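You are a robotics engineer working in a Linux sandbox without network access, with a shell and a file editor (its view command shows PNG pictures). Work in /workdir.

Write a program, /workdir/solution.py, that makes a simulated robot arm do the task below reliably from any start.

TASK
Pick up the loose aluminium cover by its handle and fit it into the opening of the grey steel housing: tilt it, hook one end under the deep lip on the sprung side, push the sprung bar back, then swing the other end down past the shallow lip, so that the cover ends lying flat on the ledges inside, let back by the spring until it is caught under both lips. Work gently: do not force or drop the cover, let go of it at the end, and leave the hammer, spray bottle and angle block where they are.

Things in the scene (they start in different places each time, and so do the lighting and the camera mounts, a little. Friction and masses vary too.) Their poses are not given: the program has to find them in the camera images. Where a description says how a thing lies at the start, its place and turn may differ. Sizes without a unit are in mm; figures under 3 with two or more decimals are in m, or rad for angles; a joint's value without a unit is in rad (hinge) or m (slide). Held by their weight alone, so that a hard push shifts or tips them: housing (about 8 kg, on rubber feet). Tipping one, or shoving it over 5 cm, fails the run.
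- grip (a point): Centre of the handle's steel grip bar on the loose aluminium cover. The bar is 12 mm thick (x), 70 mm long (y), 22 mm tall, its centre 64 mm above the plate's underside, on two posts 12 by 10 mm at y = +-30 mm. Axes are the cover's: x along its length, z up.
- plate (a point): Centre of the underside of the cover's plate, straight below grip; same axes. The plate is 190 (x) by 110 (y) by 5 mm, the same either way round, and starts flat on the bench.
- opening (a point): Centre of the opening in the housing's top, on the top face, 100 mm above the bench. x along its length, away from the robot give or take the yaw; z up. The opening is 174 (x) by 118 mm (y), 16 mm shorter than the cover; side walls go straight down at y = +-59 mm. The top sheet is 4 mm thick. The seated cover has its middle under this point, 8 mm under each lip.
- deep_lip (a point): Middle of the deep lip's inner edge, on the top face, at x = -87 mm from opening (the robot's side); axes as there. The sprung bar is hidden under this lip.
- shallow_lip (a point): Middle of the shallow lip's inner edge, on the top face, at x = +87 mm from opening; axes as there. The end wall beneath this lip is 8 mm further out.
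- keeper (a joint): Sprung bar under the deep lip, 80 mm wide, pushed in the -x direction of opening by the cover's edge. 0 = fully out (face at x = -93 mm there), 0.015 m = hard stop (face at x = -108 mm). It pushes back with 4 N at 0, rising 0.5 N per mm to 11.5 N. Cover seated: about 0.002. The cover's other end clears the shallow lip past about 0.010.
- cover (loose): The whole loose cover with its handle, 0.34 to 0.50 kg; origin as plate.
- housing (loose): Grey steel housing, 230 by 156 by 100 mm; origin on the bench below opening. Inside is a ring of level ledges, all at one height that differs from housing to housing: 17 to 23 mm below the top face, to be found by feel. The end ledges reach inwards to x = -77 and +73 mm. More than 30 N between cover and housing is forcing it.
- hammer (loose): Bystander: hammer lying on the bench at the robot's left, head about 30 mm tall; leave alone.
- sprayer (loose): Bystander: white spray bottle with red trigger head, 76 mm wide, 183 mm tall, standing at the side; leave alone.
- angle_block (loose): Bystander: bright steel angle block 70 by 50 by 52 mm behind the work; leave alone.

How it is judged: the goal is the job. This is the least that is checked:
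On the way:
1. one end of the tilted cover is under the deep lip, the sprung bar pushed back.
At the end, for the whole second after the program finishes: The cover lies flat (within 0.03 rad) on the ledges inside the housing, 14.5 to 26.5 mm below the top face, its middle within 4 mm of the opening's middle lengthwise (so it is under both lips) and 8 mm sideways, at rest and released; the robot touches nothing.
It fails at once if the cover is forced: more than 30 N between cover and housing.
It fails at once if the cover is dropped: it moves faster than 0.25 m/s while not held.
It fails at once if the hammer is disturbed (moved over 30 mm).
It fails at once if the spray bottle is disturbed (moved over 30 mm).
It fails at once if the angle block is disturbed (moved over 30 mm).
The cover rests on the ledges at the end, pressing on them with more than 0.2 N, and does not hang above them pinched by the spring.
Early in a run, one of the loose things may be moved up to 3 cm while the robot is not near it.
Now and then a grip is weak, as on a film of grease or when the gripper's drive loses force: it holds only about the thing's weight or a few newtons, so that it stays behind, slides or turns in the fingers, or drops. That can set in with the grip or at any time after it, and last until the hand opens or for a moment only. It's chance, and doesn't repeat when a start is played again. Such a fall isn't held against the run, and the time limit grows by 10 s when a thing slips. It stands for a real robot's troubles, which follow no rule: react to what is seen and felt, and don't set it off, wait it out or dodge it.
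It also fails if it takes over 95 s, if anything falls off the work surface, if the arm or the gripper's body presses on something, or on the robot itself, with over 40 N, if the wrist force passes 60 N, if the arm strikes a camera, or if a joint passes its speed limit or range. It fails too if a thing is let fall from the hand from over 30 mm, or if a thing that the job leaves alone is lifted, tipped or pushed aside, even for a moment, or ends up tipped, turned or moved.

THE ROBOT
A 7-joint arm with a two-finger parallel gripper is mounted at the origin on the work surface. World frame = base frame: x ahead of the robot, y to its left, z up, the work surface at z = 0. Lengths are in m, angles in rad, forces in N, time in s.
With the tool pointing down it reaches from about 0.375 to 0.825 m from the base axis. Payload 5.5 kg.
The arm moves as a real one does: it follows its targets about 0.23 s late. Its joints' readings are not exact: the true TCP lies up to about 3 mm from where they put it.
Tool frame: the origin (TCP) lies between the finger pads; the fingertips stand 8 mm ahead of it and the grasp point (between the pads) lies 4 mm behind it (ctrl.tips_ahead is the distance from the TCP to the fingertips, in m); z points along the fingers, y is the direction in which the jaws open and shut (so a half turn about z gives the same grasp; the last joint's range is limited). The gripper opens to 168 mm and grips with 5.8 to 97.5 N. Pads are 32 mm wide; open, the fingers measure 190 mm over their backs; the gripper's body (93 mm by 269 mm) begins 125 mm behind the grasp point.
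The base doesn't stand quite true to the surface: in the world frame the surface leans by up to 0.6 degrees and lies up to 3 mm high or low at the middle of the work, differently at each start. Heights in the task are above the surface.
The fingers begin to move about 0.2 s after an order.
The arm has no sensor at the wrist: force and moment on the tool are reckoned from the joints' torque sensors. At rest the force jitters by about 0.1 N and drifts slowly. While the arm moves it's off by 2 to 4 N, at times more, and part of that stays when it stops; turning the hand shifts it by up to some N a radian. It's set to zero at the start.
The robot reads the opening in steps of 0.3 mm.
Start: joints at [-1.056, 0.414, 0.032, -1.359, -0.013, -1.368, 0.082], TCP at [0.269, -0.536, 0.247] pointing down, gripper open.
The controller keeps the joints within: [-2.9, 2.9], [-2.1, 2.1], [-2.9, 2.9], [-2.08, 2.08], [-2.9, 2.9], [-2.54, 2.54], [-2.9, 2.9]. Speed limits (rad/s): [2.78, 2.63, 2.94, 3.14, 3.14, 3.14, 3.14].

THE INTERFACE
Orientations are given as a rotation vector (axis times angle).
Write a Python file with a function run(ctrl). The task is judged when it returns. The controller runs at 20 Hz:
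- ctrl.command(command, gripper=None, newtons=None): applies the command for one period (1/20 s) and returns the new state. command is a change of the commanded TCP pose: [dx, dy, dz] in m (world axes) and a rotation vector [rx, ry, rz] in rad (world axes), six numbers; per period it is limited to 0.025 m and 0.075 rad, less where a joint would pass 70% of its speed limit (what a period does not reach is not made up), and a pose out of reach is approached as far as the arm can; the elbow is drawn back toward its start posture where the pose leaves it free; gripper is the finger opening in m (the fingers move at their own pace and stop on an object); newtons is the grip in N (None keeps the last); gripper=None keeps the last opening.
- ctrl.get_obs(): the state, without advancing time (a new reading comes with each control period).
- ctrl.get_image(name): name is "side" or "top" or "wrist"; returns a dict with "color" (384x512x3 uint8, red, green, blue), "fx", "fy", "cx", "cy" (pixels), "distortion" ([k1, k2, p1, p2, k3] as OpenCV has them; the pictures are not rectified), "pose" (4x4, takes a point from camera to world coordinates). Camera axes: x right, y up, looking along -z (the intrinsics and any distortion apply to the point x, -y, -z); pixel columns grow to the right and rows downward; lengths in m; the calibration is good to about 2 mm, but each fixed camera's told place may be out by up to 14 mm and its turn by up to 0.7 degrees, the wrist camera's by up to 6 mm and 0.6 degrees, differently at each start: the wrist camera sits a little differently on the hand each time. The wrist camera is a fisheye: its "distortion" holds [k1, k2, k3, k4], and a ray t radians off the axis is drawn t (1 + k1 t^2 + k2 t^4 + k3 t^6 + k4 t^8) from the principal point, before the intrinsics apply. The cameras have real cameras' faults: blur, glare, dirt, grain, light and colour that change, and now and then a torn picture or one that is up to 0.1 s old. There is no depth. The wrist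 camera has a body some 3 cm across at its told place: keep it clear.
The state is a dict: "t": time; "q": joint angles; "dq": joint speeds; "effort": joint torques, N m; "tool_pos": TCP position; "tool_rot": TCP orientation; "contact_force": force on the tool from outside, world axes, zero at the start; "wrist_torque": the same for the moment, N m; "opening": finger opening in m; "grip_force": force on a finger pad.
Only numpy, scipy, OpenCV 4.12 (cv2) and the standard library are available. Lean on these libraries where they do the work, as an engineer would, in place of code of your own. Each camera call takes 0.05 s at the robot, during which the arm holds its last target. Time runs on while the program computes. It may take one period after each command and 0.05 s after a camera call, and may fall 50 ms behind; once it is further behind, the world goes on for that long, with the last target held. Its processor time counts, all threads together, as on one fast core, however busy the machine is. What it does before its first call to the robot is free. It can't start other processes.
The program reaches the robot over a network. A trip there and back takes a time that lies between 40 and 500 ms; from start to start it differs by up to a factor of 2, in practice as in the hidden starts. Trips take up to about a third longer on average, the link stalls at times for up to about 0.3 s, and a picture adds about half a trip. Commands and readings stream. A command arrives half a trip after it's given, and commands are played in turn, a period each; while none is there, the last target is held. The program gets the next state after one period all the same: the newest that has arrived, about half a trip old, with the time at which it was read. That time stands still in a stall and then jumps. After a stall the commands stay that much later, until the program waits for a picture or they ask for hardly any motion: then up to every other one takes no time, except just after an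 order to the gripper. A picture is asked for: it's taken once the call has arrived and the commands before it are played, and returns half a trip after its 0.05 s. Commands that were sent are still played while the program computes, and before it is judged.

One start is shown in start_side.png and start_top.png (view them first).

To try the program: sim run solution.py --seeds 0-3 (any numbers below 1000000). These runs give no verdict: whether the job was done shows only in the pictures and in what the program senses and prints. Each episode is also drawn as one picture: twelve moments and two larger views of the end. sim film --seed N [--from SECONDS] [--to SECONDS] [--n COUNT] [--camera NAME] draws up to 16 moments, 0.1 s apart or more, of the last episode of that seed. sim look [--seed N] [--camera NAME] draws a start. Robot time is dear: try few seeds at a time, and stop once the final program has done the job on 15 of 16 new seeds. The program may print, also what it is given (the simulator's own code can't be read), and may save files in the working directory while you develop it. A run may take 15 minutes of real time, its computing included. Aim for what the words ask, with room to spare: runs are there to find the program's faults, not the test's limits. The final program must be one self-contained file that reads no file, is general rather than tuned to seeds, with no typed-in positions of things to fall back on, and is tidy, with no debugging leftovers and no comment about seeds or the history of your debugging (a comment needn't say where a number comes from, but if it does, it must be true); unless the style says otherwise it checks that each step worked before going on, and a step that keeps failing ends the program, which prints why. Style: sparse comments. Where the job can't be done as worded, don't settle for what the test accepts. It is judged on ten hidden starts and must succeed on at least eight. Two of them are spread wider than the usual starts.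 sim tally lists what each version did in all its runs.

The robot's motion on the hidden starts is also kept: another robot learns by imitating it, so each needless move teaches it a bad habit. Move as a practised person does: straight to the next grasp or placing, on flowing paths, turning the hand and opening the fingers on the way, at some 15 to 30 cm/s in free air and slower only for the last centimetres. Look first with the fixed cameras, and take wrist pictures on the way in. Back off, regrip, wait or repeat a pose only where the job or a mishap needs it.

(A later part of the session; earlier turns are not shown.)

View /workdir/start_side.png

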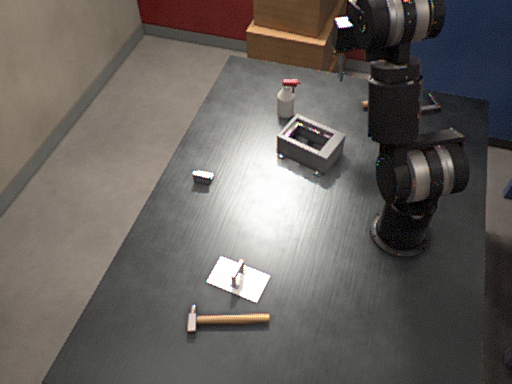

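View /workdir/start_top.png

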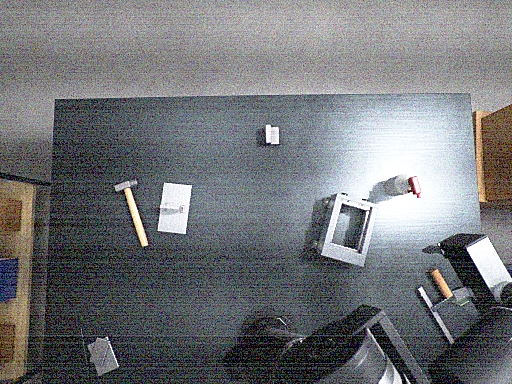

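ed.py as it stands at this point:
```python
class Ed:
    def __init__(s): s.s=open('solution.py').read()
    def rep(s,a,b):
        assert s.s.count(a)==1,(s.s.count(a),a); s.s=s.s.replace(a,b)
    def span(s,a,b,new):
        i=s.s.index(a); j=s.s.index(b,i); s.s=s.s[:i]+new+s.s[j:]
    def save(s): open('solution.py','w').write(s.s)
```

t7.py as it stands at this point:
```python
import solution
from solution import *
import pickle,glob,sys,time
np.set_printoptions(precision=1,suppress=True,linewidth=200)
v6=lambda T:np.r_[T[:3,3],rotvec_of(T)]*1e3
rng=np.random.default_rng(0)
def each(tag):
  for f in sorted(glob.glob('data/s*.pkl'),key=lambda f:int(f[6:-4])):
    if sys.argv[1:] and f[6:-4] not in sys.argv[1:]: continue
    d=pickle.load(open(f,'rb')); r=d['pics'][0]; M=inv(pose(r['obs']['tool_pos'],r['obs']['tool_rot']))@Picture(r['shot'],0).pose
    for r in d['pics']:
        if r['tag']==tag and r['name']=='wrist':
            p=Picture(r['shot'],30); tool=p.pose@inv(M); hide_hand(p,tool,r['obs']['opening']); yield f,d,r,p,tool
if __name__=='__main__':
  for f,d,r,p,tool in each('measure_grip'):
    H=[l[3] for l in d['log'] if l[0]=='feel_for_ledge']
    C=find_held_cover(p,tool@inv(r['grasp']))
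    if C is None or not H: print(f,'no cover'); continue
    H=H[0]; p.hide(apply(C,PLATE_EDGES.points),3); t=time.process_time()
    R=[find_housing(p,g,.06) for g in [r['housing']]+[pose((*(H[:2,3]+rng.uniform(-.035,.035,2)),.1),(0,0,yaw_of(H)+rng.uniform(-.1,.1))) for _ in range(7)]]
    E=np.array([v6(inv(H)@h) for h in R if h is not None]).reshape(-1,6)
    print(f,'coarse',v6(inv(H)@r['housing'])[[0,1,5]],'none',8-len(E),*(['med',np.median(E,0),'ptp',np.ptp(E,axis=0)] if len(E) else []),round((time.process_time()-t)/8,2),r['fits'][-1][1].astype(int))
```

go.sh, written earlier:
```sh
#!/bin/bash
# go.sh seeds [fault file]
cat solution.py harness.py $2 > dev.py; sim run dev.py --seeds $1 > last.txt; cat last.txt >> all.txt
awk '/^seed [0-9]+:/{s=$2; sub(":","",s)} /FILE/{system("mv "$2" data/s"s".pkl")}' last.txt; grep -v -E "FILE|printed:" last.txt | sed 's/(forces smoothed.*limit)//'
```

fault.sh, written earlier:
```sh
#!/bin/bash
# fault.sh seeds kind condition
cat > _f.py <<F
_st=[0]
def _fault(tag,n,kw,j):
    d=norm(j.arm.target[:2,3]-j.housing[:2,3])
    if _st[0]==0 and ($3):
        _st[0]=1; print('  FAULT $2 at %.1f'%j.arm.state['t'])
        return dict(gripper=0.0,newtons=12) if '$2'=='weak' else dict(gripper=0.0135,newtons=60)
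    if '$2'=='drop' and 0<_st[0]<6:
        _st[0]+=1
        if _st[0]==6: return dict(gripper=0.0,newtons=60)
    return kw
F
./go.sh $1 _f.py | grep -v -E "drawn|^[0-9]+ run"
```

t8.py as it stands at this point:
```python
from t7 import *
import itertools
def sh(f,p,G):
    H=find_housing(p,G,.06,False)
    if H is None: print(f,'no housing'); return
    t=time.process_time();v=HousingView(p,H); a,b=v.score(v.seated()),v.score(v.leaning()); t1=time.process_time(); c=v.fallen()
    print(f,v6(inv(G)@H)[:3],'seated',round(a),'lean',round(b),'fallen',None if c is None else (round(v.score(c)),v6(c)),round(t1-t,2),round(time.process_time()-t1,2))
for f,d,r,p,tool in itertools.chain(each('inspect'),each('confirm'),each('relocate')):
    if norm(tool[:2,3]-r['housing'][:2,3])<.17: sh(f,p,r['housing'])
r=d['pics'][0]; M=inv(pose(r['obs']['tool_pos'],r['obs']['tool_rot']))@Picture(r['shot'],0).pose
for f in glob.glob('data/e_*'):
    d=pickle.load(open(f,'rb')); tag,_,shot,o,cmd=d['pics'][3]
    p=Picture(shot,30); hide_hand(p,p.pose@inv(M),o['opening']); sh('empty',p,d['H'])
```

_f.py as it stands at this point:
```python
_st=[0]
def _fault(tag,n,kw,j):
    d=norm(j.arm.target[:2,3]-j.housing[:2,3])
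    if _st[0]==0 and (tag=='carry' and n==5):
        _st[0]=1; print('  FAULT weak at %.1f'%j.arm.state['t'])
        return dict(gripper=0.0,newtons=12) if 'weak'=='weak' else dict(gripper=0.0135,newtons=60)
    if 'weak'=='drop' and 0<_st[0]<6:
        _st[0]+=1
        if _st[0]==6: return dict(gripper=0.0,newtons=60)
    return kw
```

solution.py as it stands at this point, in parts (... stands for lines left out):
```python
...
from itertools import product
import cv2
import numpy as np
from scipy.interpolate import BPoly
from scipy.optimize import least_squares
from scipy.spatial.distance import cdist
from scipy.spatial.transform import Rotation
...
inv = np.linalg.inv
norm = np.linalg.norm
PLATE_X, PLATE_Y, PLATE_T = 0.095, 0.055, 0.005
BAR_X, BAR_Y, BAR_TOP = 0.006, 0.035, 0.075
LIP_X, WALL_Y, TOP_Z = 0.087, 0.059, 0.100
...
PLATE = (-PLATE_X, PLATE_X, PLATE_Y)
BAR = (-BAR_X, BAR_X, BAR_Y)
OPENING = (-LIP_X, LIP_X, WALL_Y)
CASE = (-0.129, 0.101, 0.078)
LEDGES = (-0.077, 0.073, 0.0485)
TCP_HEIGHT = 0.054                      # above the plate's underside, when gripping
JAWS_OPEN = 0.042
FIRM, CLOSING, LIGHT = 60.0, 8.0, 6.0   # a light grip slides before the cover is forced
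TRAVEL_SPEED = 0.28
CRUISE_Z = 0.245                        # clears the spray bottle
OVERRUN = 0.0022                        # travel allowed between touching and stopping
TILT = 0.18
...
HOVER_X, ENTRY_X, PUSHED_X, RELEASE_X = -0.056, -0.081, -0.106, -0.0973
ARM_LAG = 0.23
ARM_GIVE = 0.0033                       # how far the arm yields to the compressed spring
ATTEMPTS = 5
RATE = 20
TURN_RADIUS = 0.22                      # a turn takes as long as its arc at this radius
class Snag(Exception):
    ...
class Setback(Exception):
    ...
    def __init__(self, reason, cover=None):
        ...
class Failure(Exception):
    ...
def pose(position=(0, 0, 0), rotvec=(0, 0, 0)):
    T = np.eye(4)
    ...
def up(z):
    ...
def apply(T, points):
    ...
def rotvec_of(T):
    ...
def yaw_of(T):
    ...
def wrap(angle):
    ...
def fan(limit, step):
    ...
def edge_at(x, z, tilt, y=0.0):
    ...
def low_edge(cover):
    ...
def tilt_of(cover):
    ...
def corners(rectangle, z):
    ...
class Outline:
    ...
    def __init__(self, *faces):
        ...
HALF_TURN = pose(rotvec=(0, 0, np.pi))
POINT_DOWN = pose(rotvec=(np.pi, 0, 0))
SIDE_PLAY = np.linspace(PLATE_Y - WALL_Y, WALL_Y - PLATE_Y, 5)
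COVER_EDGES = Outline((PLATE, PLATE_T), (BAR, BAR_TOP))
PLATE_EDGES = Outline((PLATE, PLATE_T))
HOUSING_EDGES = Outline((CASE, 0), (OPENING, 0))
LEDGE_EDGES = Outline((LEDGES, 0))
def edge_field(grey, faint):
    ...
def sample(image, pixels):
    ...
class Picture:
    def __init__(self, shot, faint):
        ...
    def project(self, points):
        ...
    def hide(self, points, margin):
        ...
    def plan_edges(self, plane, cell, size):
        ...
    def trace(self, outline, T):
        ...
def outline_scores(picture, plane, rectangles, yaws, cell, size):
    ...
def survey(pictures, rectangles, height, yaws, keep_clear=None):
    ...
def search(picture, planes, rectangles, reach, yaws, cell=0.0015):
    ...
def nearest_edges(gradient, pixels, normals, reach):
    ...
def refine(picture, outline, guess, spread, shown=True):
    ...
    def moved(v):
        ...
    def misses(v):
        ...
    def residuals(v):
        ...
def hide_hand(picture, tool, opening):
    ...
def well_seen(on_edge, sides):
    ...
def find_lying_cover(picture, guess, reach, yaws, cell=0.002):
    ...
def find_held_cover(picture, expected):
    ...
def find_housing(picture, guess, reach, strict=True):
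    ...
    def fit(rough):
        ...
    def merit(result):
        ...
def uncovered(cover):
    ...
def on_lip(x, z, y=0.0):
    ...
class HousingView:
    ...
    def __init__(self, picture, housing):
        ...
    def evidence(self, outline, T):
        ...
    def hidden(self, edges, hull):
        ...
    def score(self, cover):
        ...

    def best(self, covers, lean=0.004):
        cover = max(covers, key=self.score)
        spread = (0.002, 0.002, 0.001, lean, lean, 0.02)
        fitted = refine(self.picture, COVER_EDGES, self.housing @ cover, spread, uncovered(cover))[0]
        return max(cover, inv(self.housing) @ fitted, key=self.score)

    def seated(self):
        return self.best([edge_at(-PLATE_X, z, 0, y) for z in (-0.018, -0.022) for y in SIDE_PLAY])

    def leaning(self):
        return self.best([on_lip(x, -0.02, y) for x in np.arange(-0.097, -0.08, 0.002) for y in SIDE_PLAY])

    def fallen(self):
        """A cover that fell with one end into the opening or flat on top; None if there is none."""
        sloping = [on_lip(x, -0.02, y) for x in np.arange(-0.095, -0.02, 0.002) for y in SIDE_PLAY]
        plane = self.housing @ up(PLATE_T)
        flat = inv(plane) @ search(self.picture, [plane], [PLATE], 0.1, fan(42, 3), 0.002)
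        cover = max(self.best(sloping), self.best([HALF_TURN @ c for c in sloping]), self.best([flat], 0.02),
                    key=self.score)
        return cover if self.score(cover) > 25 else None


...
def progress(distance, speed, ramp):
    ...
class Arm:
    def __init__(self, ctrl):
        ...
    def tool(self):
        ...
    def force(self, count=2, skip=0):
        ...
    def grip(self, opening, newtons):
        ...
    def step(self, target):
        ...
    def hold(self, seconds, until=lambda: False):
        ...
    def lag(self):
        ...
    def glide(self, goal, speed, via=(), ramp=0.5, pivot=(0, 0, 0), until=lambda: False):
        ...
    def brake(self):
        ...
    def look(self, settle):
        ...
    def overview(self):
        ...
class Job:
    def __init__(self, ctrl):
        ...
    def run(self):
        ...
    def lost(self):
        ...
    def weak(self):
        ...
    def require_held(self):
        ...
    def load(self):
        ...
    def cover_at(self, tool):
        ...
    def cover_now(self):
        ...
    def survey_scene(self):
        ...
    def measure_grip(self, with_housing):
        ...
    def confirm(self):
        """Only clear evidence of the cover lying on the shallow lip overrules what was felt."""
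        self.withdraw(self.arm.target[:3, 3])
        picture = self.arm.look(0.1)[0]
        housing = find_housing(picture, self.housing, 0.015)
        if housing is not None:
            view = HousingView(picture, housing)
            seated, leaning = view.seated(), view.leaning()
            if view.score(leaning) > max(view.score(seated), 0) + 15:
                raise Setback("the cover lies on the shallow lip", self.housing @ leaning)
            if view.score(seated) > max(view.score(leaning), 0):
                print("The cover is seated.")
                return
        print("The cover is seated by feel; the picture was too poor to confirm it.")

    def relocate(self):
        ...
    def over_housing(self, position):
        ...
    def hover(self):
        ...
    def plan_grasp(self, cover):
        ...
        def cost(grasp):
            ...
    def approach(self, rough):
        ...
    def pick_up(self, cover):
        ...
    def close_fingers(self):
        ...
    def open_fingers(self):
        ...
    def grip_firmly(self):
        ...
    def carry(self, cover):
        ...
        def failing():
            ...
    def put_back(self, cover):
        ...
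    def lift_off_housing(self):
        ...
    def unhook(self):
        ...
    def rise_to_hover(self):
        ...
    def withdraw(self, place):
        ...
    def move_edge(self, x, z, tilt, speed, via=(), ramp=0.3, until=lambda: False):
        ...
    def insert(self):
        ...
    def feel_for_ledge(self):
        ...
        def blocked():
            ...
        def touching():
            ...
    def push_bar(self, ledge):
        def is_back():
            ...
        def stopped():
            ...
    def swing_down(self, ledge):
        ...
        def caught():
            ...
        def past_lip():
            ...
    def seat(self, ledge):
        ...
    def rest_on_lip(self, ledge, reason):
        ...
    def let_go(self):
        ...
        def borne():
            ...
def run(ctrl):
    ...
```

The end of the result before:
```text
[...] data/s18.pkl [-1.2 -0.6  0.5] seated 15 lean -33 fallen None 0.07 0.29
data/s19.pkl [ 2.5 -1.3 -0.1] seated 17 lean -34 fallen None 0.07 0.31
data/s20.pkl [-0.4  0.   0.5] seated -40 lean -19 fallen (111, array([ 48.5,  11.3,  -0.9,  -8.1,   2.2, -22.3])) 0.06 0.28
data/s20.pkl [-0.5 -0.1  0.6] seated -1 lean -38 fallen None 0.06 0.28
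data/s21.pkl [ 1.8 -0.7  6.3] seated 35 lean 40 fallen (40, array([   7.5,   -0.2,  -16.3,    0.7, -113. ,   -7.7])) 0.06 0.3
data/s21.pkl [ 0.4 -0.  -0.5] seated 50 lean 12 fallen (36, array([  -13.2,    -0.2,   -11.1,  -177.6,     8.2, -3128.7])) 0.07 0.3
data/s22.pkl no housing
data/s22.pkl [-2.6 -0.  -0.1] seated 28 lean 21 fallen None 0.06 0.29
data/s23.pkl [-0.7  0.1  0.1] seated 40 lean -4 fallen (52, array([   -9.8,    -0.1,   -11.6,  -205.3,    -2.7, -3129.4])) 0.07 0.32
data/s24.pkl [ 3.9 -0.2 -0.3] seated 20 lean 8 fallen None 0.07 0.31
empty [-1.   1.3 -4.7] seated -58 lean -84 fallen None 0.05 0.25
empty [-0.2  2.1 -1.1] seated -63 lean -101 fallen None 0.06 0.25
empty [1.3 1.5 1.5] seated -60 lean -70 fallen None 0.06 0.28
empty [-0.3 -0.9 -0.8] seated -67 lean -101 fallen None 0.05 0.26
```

```bash
cd /workdir; cat > t9.py <<'E'
s=open('t8.py').read()
a=s.index("    t=time.process"); b=s.index("for f,d,r,p")
exec(s[:a]+'''    v=HousingView(p,H); out=[]
    for e in(1,-1):
        X,Y=np.meshgrid(e*np.arange(.079,.0961,.001),np.linspace(-.045,.02,20))
        pr=np.median(sample(p.grey,p.project(apply(H,np.dstack([X,Y,0*X])))),axis=0); out.append((pr[3:]-pr[:-3])[4:10].max())
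    print(f,np.bincount(HOUSING_EDGES.side,v.rim[1])[[6,4,2]],np.array(out),np.bincount(LEDGE_EDGES.side,v.ledges[1])[[0,2]])
'''+s[b:])
E
python3 t9.py
```

```text
data/s0.pkl [ 4.   7.6 56. ] [1.9 7.4] [-4.5 -5.8]
data/s1.pkl [31.2 26.9 52.7] [29.2 48.7] [19.5  4.1]
data/s2.pkl [24.6 31.5 52.5] [19.  61.2] [ 8.5 -0. ]
data/s3.pkl [40.9 14.8 35.4] [65.4 18.3] [12.  -4.3]
data/s4.pkl [11.9 30.1 55.9] [13.1 64.1] [24.2  2.6]
data/s5.pkl [15.7 29.2 56.7] [ 9.6 59. ] [-3.2  2.2]
data/s6.pkl [12.4 27.7 49.7] [ 4.  63.6] [12.5 -0. ]
data/s7.pkl [40.6  5.9 51.6] [74.1 15.2] [6.8 6. ]
data/s8.pkl [18.9 30.5 54.6] [-0.3 71.9] [22.6 -3.2]
data/s9.pkl [17.2 28.6 53. ] [11.9 40.8] [0.1 5.5]
data/s10.pkl [24.7 17.4 54.4] [18.2 11.9] [ 2.7 -1.4]
data/s11.pkl [11.1 33.2 57.3] [ 6.7 84.1] [17.8 -1.7]
data/s12.pkl [35.6 14.9 52.2] [44.8 17.7] [ 8.  -2.7]
data/s13.pkl [23.6 24.5 49.9] [10.2 43.4] [ 5.3 -1.1]
data/s14.pkl [40.  29.1 53.1] [77.1 50.4] [10.9 -4.3]
data/s15.pkl [37.8  4.1 49.7] [49.   9.5] [ 6.6 -1.6]
data/s16.pkl [27.3 30.4 55.3] [27.  76.6] [ 3.5 -1. ]
data/s17.pkl [27.  31.7 58.2] [17.2 81.1] [0.7 4.6]
data/s18.pkl [34.3 21.2 49.7] [41.7 19.2] [11.6  2. ]
data/s19.pkl [33.2 11.  49.8] [31.9 16. ] [7.5 0.7]
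data/s20.pkl [ 3.2 39.5 12.1] [ 0.6 58. ] [26.1  2.9]
data/s20.pkl [21.  30.  55.5] [11.2 57.4] [15.6  7.6]
data/s21.pkl [-3.1  7.1 35.1] [ 1.7 32.5] [10.1 -3.6]
data/s21.pkl [35.8 20.6 29.8] [52.9 17.9] [ 3.9 -4.3]
data/s22.pkl no housing
data/s22.pkl [39.4 14.9 48.2] [51.9 15.9] [10.6 -1.9]
data/s23.pkl [36.5  7.7 49. ] [43.8 11.8] [ 3.2 -5.8]
data/s24.pkl [11.8 22.8 36.7] [ 7.5 25.7] [-4.  -5.8]
empty [26.1 30.8 49.9] [31.1 88.2] [24.  23.1]
empty [39.7 22.  32.6] [94.6 34.9] [23.8 30.6]
empty [ 7.5 16.2 52.7] [ 4.3 22.7] [22.3 29.7]
empty [32.3 28.6 54.7] [30.4 76.8] [21.4 33.1]
```

```bash
cd /workdir; python3 - <<'E'
from ed import *
e=Ed()
e.rep("    def seated(self):",'''    def shallow_lip_shows(self):
        return self.rim[1][HOUSING_EDGES.side == 6].sum() > 2

    def ledges_show(self):
        return all(self.ledges[1][LEDGE_EDGES.side == side].sum() > 15 for side in (0, 2))

    def seated(self):''')
e.span("            seated, leaning = view","        print(\"The cover is seated by feel",'''            if view.shallow_lip_shows() and not view.ledges_show():
                print("The cover is seated.")
                return
            leaning = view.leaning()
            if view.score(leaning) > max(view.score(view.seated()), 20):
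                raise Setback("the cover lies on the shallow lip", self.housing @ leaning)
''')
e.span("        sloping = [on_lip","        return cover if self.score",'''        sloping = [on_lip(x, -0.02, y) for x in np.arange(-0.095, -0.02, 0.002) for y in SIDE_PLAY]
        mirrored = [HALF_TURN @ cover for cover in sloping if low_edge(cover)[0] > -0.066]
        plane = self.housing @ up(PLATE_T)
        flat = inv(plane) @ search(self.picture, [plane], [PLATE], 0.1, fan(42, 3), 0.002)
        cover = max(self.best(sloping), self.best(mirrored), self.best([flat], 0.02), key=self.score)
''')
e.save()
E
./fault.sh 25 drop "tag=='feel_for_ledge' and n==13"; ./fault.sh 26 weak "tag=='push_bar' and n==18"; ./fault.sh 27 drop "tag=='carry' and d<0.16"; ./fault.sh 28 weak "tag=='carry' and n==5"
cat > _g.py <<'E'
_once=[1]; _sw=Job.swing_down; _se=Job.seat
def sw(s,l):
    if not _once[0]: return _sw(s,l)
def se(s,l):
    if not _once[0]: return _se(s,l)
    _once[0]=0; s.move_edge(-.091,l,tilt_of(on_lip(-.091,l))+.015,.025); s.let_go()
Job.swing_down=sw; Job.seat=se
E
./go.sh 29 _g.py
cat > _g.py <<'E'
_once=[1]; _sw=Job.swing_down
def sw(s,l):
    if not _once[0]: return _sw(s,l)
    _once[0]=0; raise Snag('injected')
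Job.swing_down=sw
E
./go.sh 30 _g.py; python3 show.py p 25 26 27 29; python3 show.py a 25 26 29 30
```

View /workdir/o.png

```text
seed 25: stopped at 10.83 s: the force at the wrist passed 60 N (10.83 s, 0.49 s of it while the program computed)
  peaks : {'wrist_N': 64.72, 'joint_speed': 0.25}
      9.4 measure_grip held [ 0.   1.  -0.4 -9.3  1.   3.4] H [ 475.5 -282.    99.8   -0.     1.   -73.4]
      FAULT drop at 10.1
      10.7 feel_for_ledge edge [-75.3  -1.1   6.5] tilt 0.184 load [-2.1  0.1  2.6] grip 0 13.4
      peak {'feel_for_ledge': 4}
seed 26: ran (42.51 s, 1.13 s of it while the program computed)
  peaks : {'wrist_N': 21.48, 'joint_speed': 0.33}
      10.5 measure_grip held [ 0.   0.3 -0.9 -4.8  2.4 -8.5] H [ 471.6 -217.9   97.9    5.6   -8.4  125.5]
      14.8 feel_for_ledge edge [-81.   -0.5 -21.6] tilt 0.181 load [2.2 0.1 3.2] grip 60 11.6
      FAULT weak at 15.8
      19.1 let_go edge [-80.9  -0.2 -25.8] tilt 0.139 load [ 0.6 -0.1  3.4] grip 0 24.2
      19.1 push_bar edge [-80.9  -0.2 -25.8] tilt 0.139 load [ 0.6 -0.1  3.4] grip 0 24.2
    Setback: the grip lost its force.
    Setback: the cover slipped out of the fingers.
      view fallen 115 [  26.2   -0.    -8.8   -8.6 -130.7   -4.7]
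      23.5 relocate [  26.2   -0.    -8.8   -8.6 -130.7   -4.7]
      28.4 measure_grip held [ 0.   0.4 -0.9 -2.5  2.8 -7.6] H [ 471.4 -218.    98.9   16.4  -23.5  124.7]
      32.6 feel_for_ledge edge [-80.8  -0.5 -20.8] tilt 0.180 load [0.7 1.  4.2] grip 60 11.6
      34.3 push_bar edge [-104.5    0.   -18.5] tilt 0.181 load [12.2  0.3  1.9] grip 60 11.6
      36.4 swing_down edge [-107.4   -1.8  -18.3] tilt 0.034 load [10.4 -2.3 -0.2] grip 60 11.6
      39.3 let_go edge [-98.3  -1.9 -25.4] tilt 0.002 load [0.3 2.2 4.4] grip 0 24.2
    The cover is seated.
      peak {'feel_for_ledge': 5, 'push_bar': 13, 'rest_on_lip': 14, 'let_go': 16, 'pick_up': 6, 'lift_off_housing': 5, 'unhook': 5, 'rise_to_hover': 5, 'measure_grip': 2, 'swing_down': 16, 'seat': 11}
seed 27: ran (35.85 s, 1.44 s of it while the program computed)
  peaks : {'wrist_N': 15.9, 'joint_speed': 0.28}
      FAULT drop at 7.9
    Setback: the cover slipped out of the fingers.
      10.5 relocate [   6.9 -140.7 -102.4   -5.2  -15.1 -896.1]
    Setback: the cover slipped out of the fingers.
      18.1 relocate [  74.8 -215.5 -101.2    6.9   -3.2 -899.4]
      23.7 measure_grip held [ 0.  -1.  -2.1 22.   0.9 -3.1] H [541.4 190.7  99.3   0.2  -8.7 -98.7]
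      26.6 feel_for_ledge edge [-80.7  -0.9 -16.2] tilt 0.179 load [ 0.6 -2.   4.6] grip 60 11.6
      28.4 push_bar edge [-104.3   -0.2  -13.9] tilt 0.183 load [10.8 -1.5  1. ] grip 60 11.6
      30.4 swing_down edge [-105.7    0.1  -13.5] tilt 0.034 load [ 9.5 -0.3  0.4] grip 60 11.6
      32.8 let_go edge [-97.1  -0.2 -18.4] tilt -0.002 load [-0.1 -2.9  6.6] grip 0 18.0
    The cover is seated.
      peak {'feel_for_ledge': 5, 'push_bar': 11, 'swing_down': 12, 'seat': 10, 'let_go': 17}
seed 28: ran (29.11 s, 0.6 s of it while the program computed)
  peaks : {'wrist_N': 13.29, 'joint_speed': 0.19}
      FAULT weak at 7.4
      9.6 measure_grip held [ 0.   1.  -0.8 -4.6  0.9 -2.3] H [ 588.8  -95.1  100.     0.     0.  -279.3]
      12.7 let_go edge [-221.1  118.4 -105.7] tilt 0.005 load [-0.9  0.8  4.8] grip 0 27.1
    Setback: the grip lost its force.
      16.4 measure_grip held [  0.   -1.    1.1 -11.7   5.9  -0.6] H [ 592.5 -102.7   98.1    0.9    4.6 -279.9]
      20.3 feel_for_ledge edge [-80.5  -0.3 -19.8] tilt 0.181 load [1.6 0.1 3.7] grip 60 11.6
      22.1 push_bar edge [-104.2    1.8  -17.4] tilt 0.185 load [ 9.9 -1.9  4.5] grip 60 11.6
      24.1 swing_down edge [-105.9   -0.4  -17.1] tilt 0.035 load [10.2  0.4  2.6] grip 60 11.6
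      25.9 let_go edge [-96.3   0.7 -19.6] tilt 0.001 load [ 0.3 -1.4  5.3] grip 0 18.0
    The cover is seated.
      peak {'put_back': 2, 'let_go': 17, 'pick_up': 5, 'grip_firmly': 5, 'carry': 4, 'measure_grip': 2, 'feel_for_ledge': 5, 'push_bar': 11, 'swing_down': 12, 'seat': 12}
seed 29: ran (21.59 s, 0.53 s of it while the program computed)
  peaks : {'wrist_N': 15.55, 'joint_speed': 0.28}
      10.4 measure_grip held [-0.   0.8 -0.5 -1.9 -1.8  8.7] H [ 543.2 -257.8  103.6   -0.4   -2.5 -130.6]
      14.5 feel_for_ledge edge [-81.1  -0.4 -22. ] tilt 0.181 load [ 0.9 -1.4  1.9] grip 60 11.6
      16.1 push_bar edge [-104.1    0.1  -19.8] tilt 0.182 load [ 9.4 -2.5 -0.5] grip 60 11.6
      18.6 let_go edge [-89.   -0.4 -24. ] tilt 0.135 load [-1.2 -1.3  2.1] grip 0 19.5
      (find_housing: none)
    The cover is seated by feel; the picture was too poor to confirm it.
      peak {'feel_for_ledge': 3, 'push_bar': 10, 'insert': 11, 'let_go': 15}
seed 29 drawn, picture: /workdir/pics/film_48_29.png
1 run
seed 30: ran (35.58 s, 0.82 s of it while the program computed)
  peaks : {'wrist_N': 18.95, 'joint_speed': 0.33}
      10.0 measure_grip held [-0.   2.  -0.7 -3.4 -2.4 -2.7] H [ 491.8 -233.5   94.5   -2.4   -8.6   57.8]
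      11.9 feel_for_ledge edge [-76.5  -1.6  -6. ] tilt 0.184 load [ 2.3  2.8 17.4] grip 60 11.9
    Snag: the cover touched above the ledges.
      14.0 measure_grip held [ -0.    0.1  -0.4 -26.4   4.4  -0. ] H [ 492.7 -229.7   95.6   -2.3  -17.    58.9]
      17.9 feel_for_ledge edge [-81.   -0.5 -21.3] tilt 0.180 load [0.3 0.6 4.6] grip 60 11.6
      19.7 push_bar edge [-104.1    0.4  -19.1] tilt 0.181 load [10.  -0.9  2.3] grip 60 11.6
    Snag: injected.
      23.0 measure_grip held [ -0.   -0.1  -0.5 -22.2   3.9  -1.4] H [ 492.2 -229.7   96.    -0.5  -21.9   58.8]
      26.9 feel_for_ledge edge [-80.9  -0.5 -21.4] tilt 0.181 load [2.3 2.9 5.1] grip 60 11.6
      28.5 push_bar edge [-104.1    0.6  -19.3] tilt 0.181 load [11.2  1.5  3.1] grip 60 11.6
      30.5 swing_down edge [-107.7   -1.5  -19.1] tilt 0.031 load [9.9 0.1 0.2] grip 60 11.6
      32.5 let_go edge [-98.8  -0.8 -21.9] tilt 0.001 load [2.5 2.2 4.9] grip 0 18.0
    The cover is seated.
      peak {'feel_for_ledge': 19, 'unhook': 21, 'rise_to_hover': 7, 'measure_grip': 2, 'push_bar': 12, 'swing_down': 14, 'seat': 11, 'let_go': 19}
seed 30 drawn, picture: /workdir/pics/film_49_30.png
1 run
```

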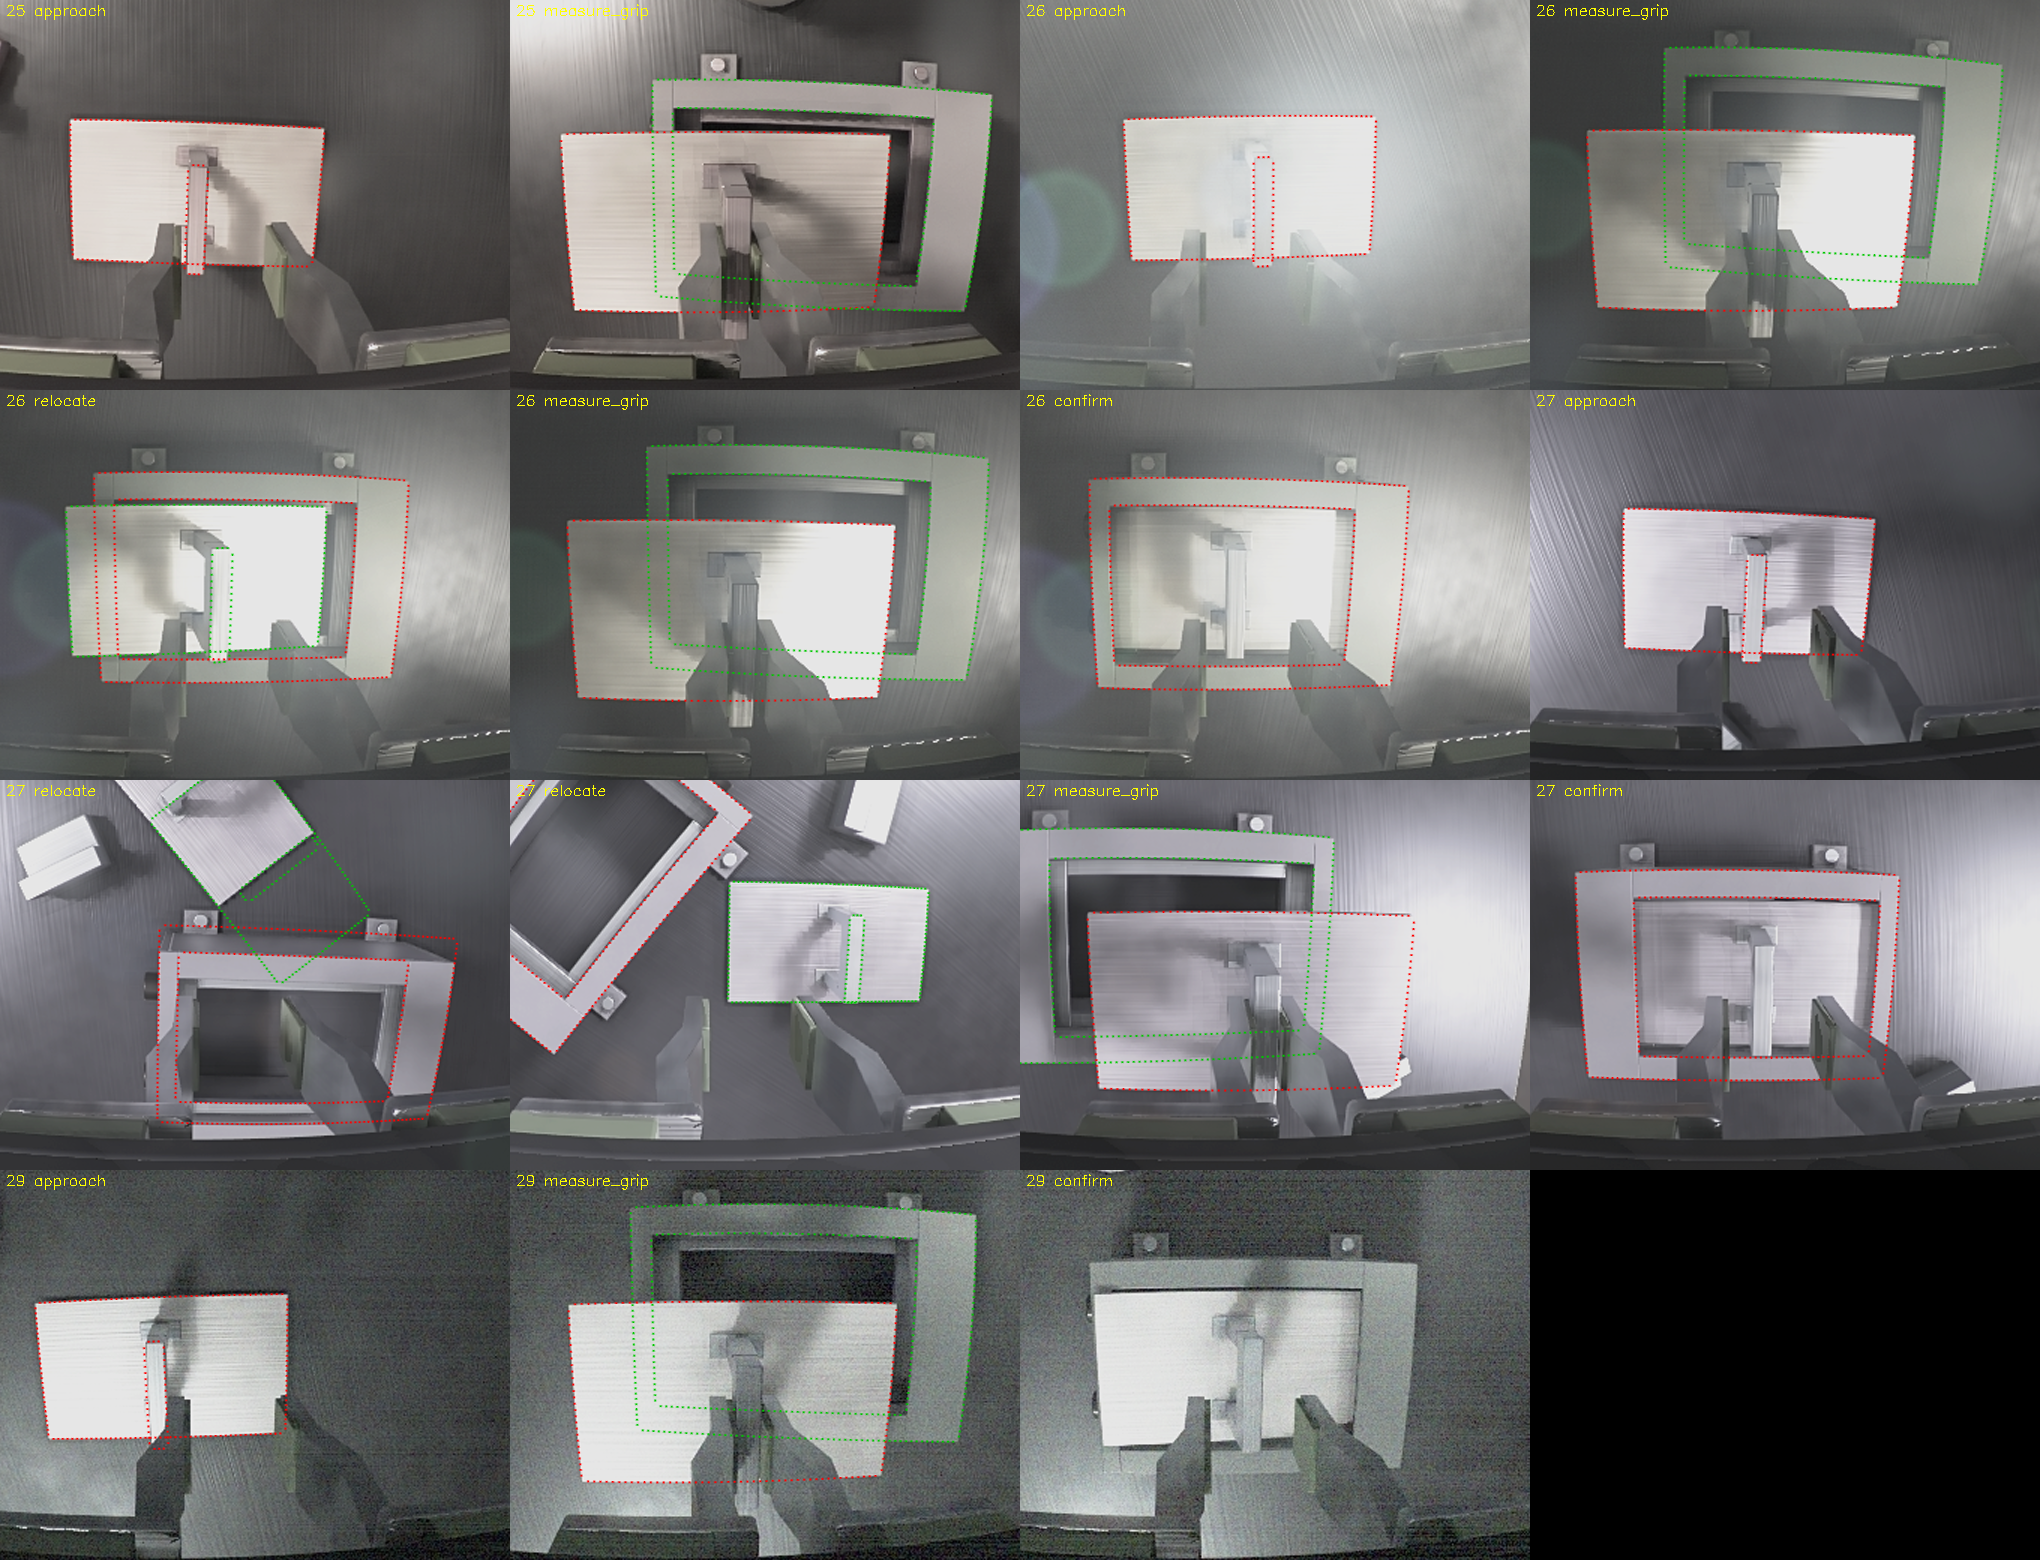

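```bash
cd /workdir; cat > z.py <<'E'
from t7 import *
out=[]
for f,d,r,p,tool in list(each('measure_grip'))[:2]:
    s=3; im=cv2.resize(cv2.convertScaleAbs(r['shot']['color'][...,::-1],alpha=1.35),None,fx=s,fy=s,interpolation=cv2.INTER_CUBIC); raw=im.copy()
    for k,(P,_) in enumerate(r['fits'][:3]):
        for u in p.project(P): cv2.circle(im,tuple((((u+.5)*s-.5)*16).astype(int)),12,[(0,0,255),(0,200,0),(255,80,0)][k],-1,cv2.LINE_AA,4)
    out.append(np.hstack([i[80*s:290*s,160*s:480*s] for i in(raw,im)]))
cv2.imwrite('o.png',np.vstack(out))
E
python3 z.py 30
```

View /workdir/o.png

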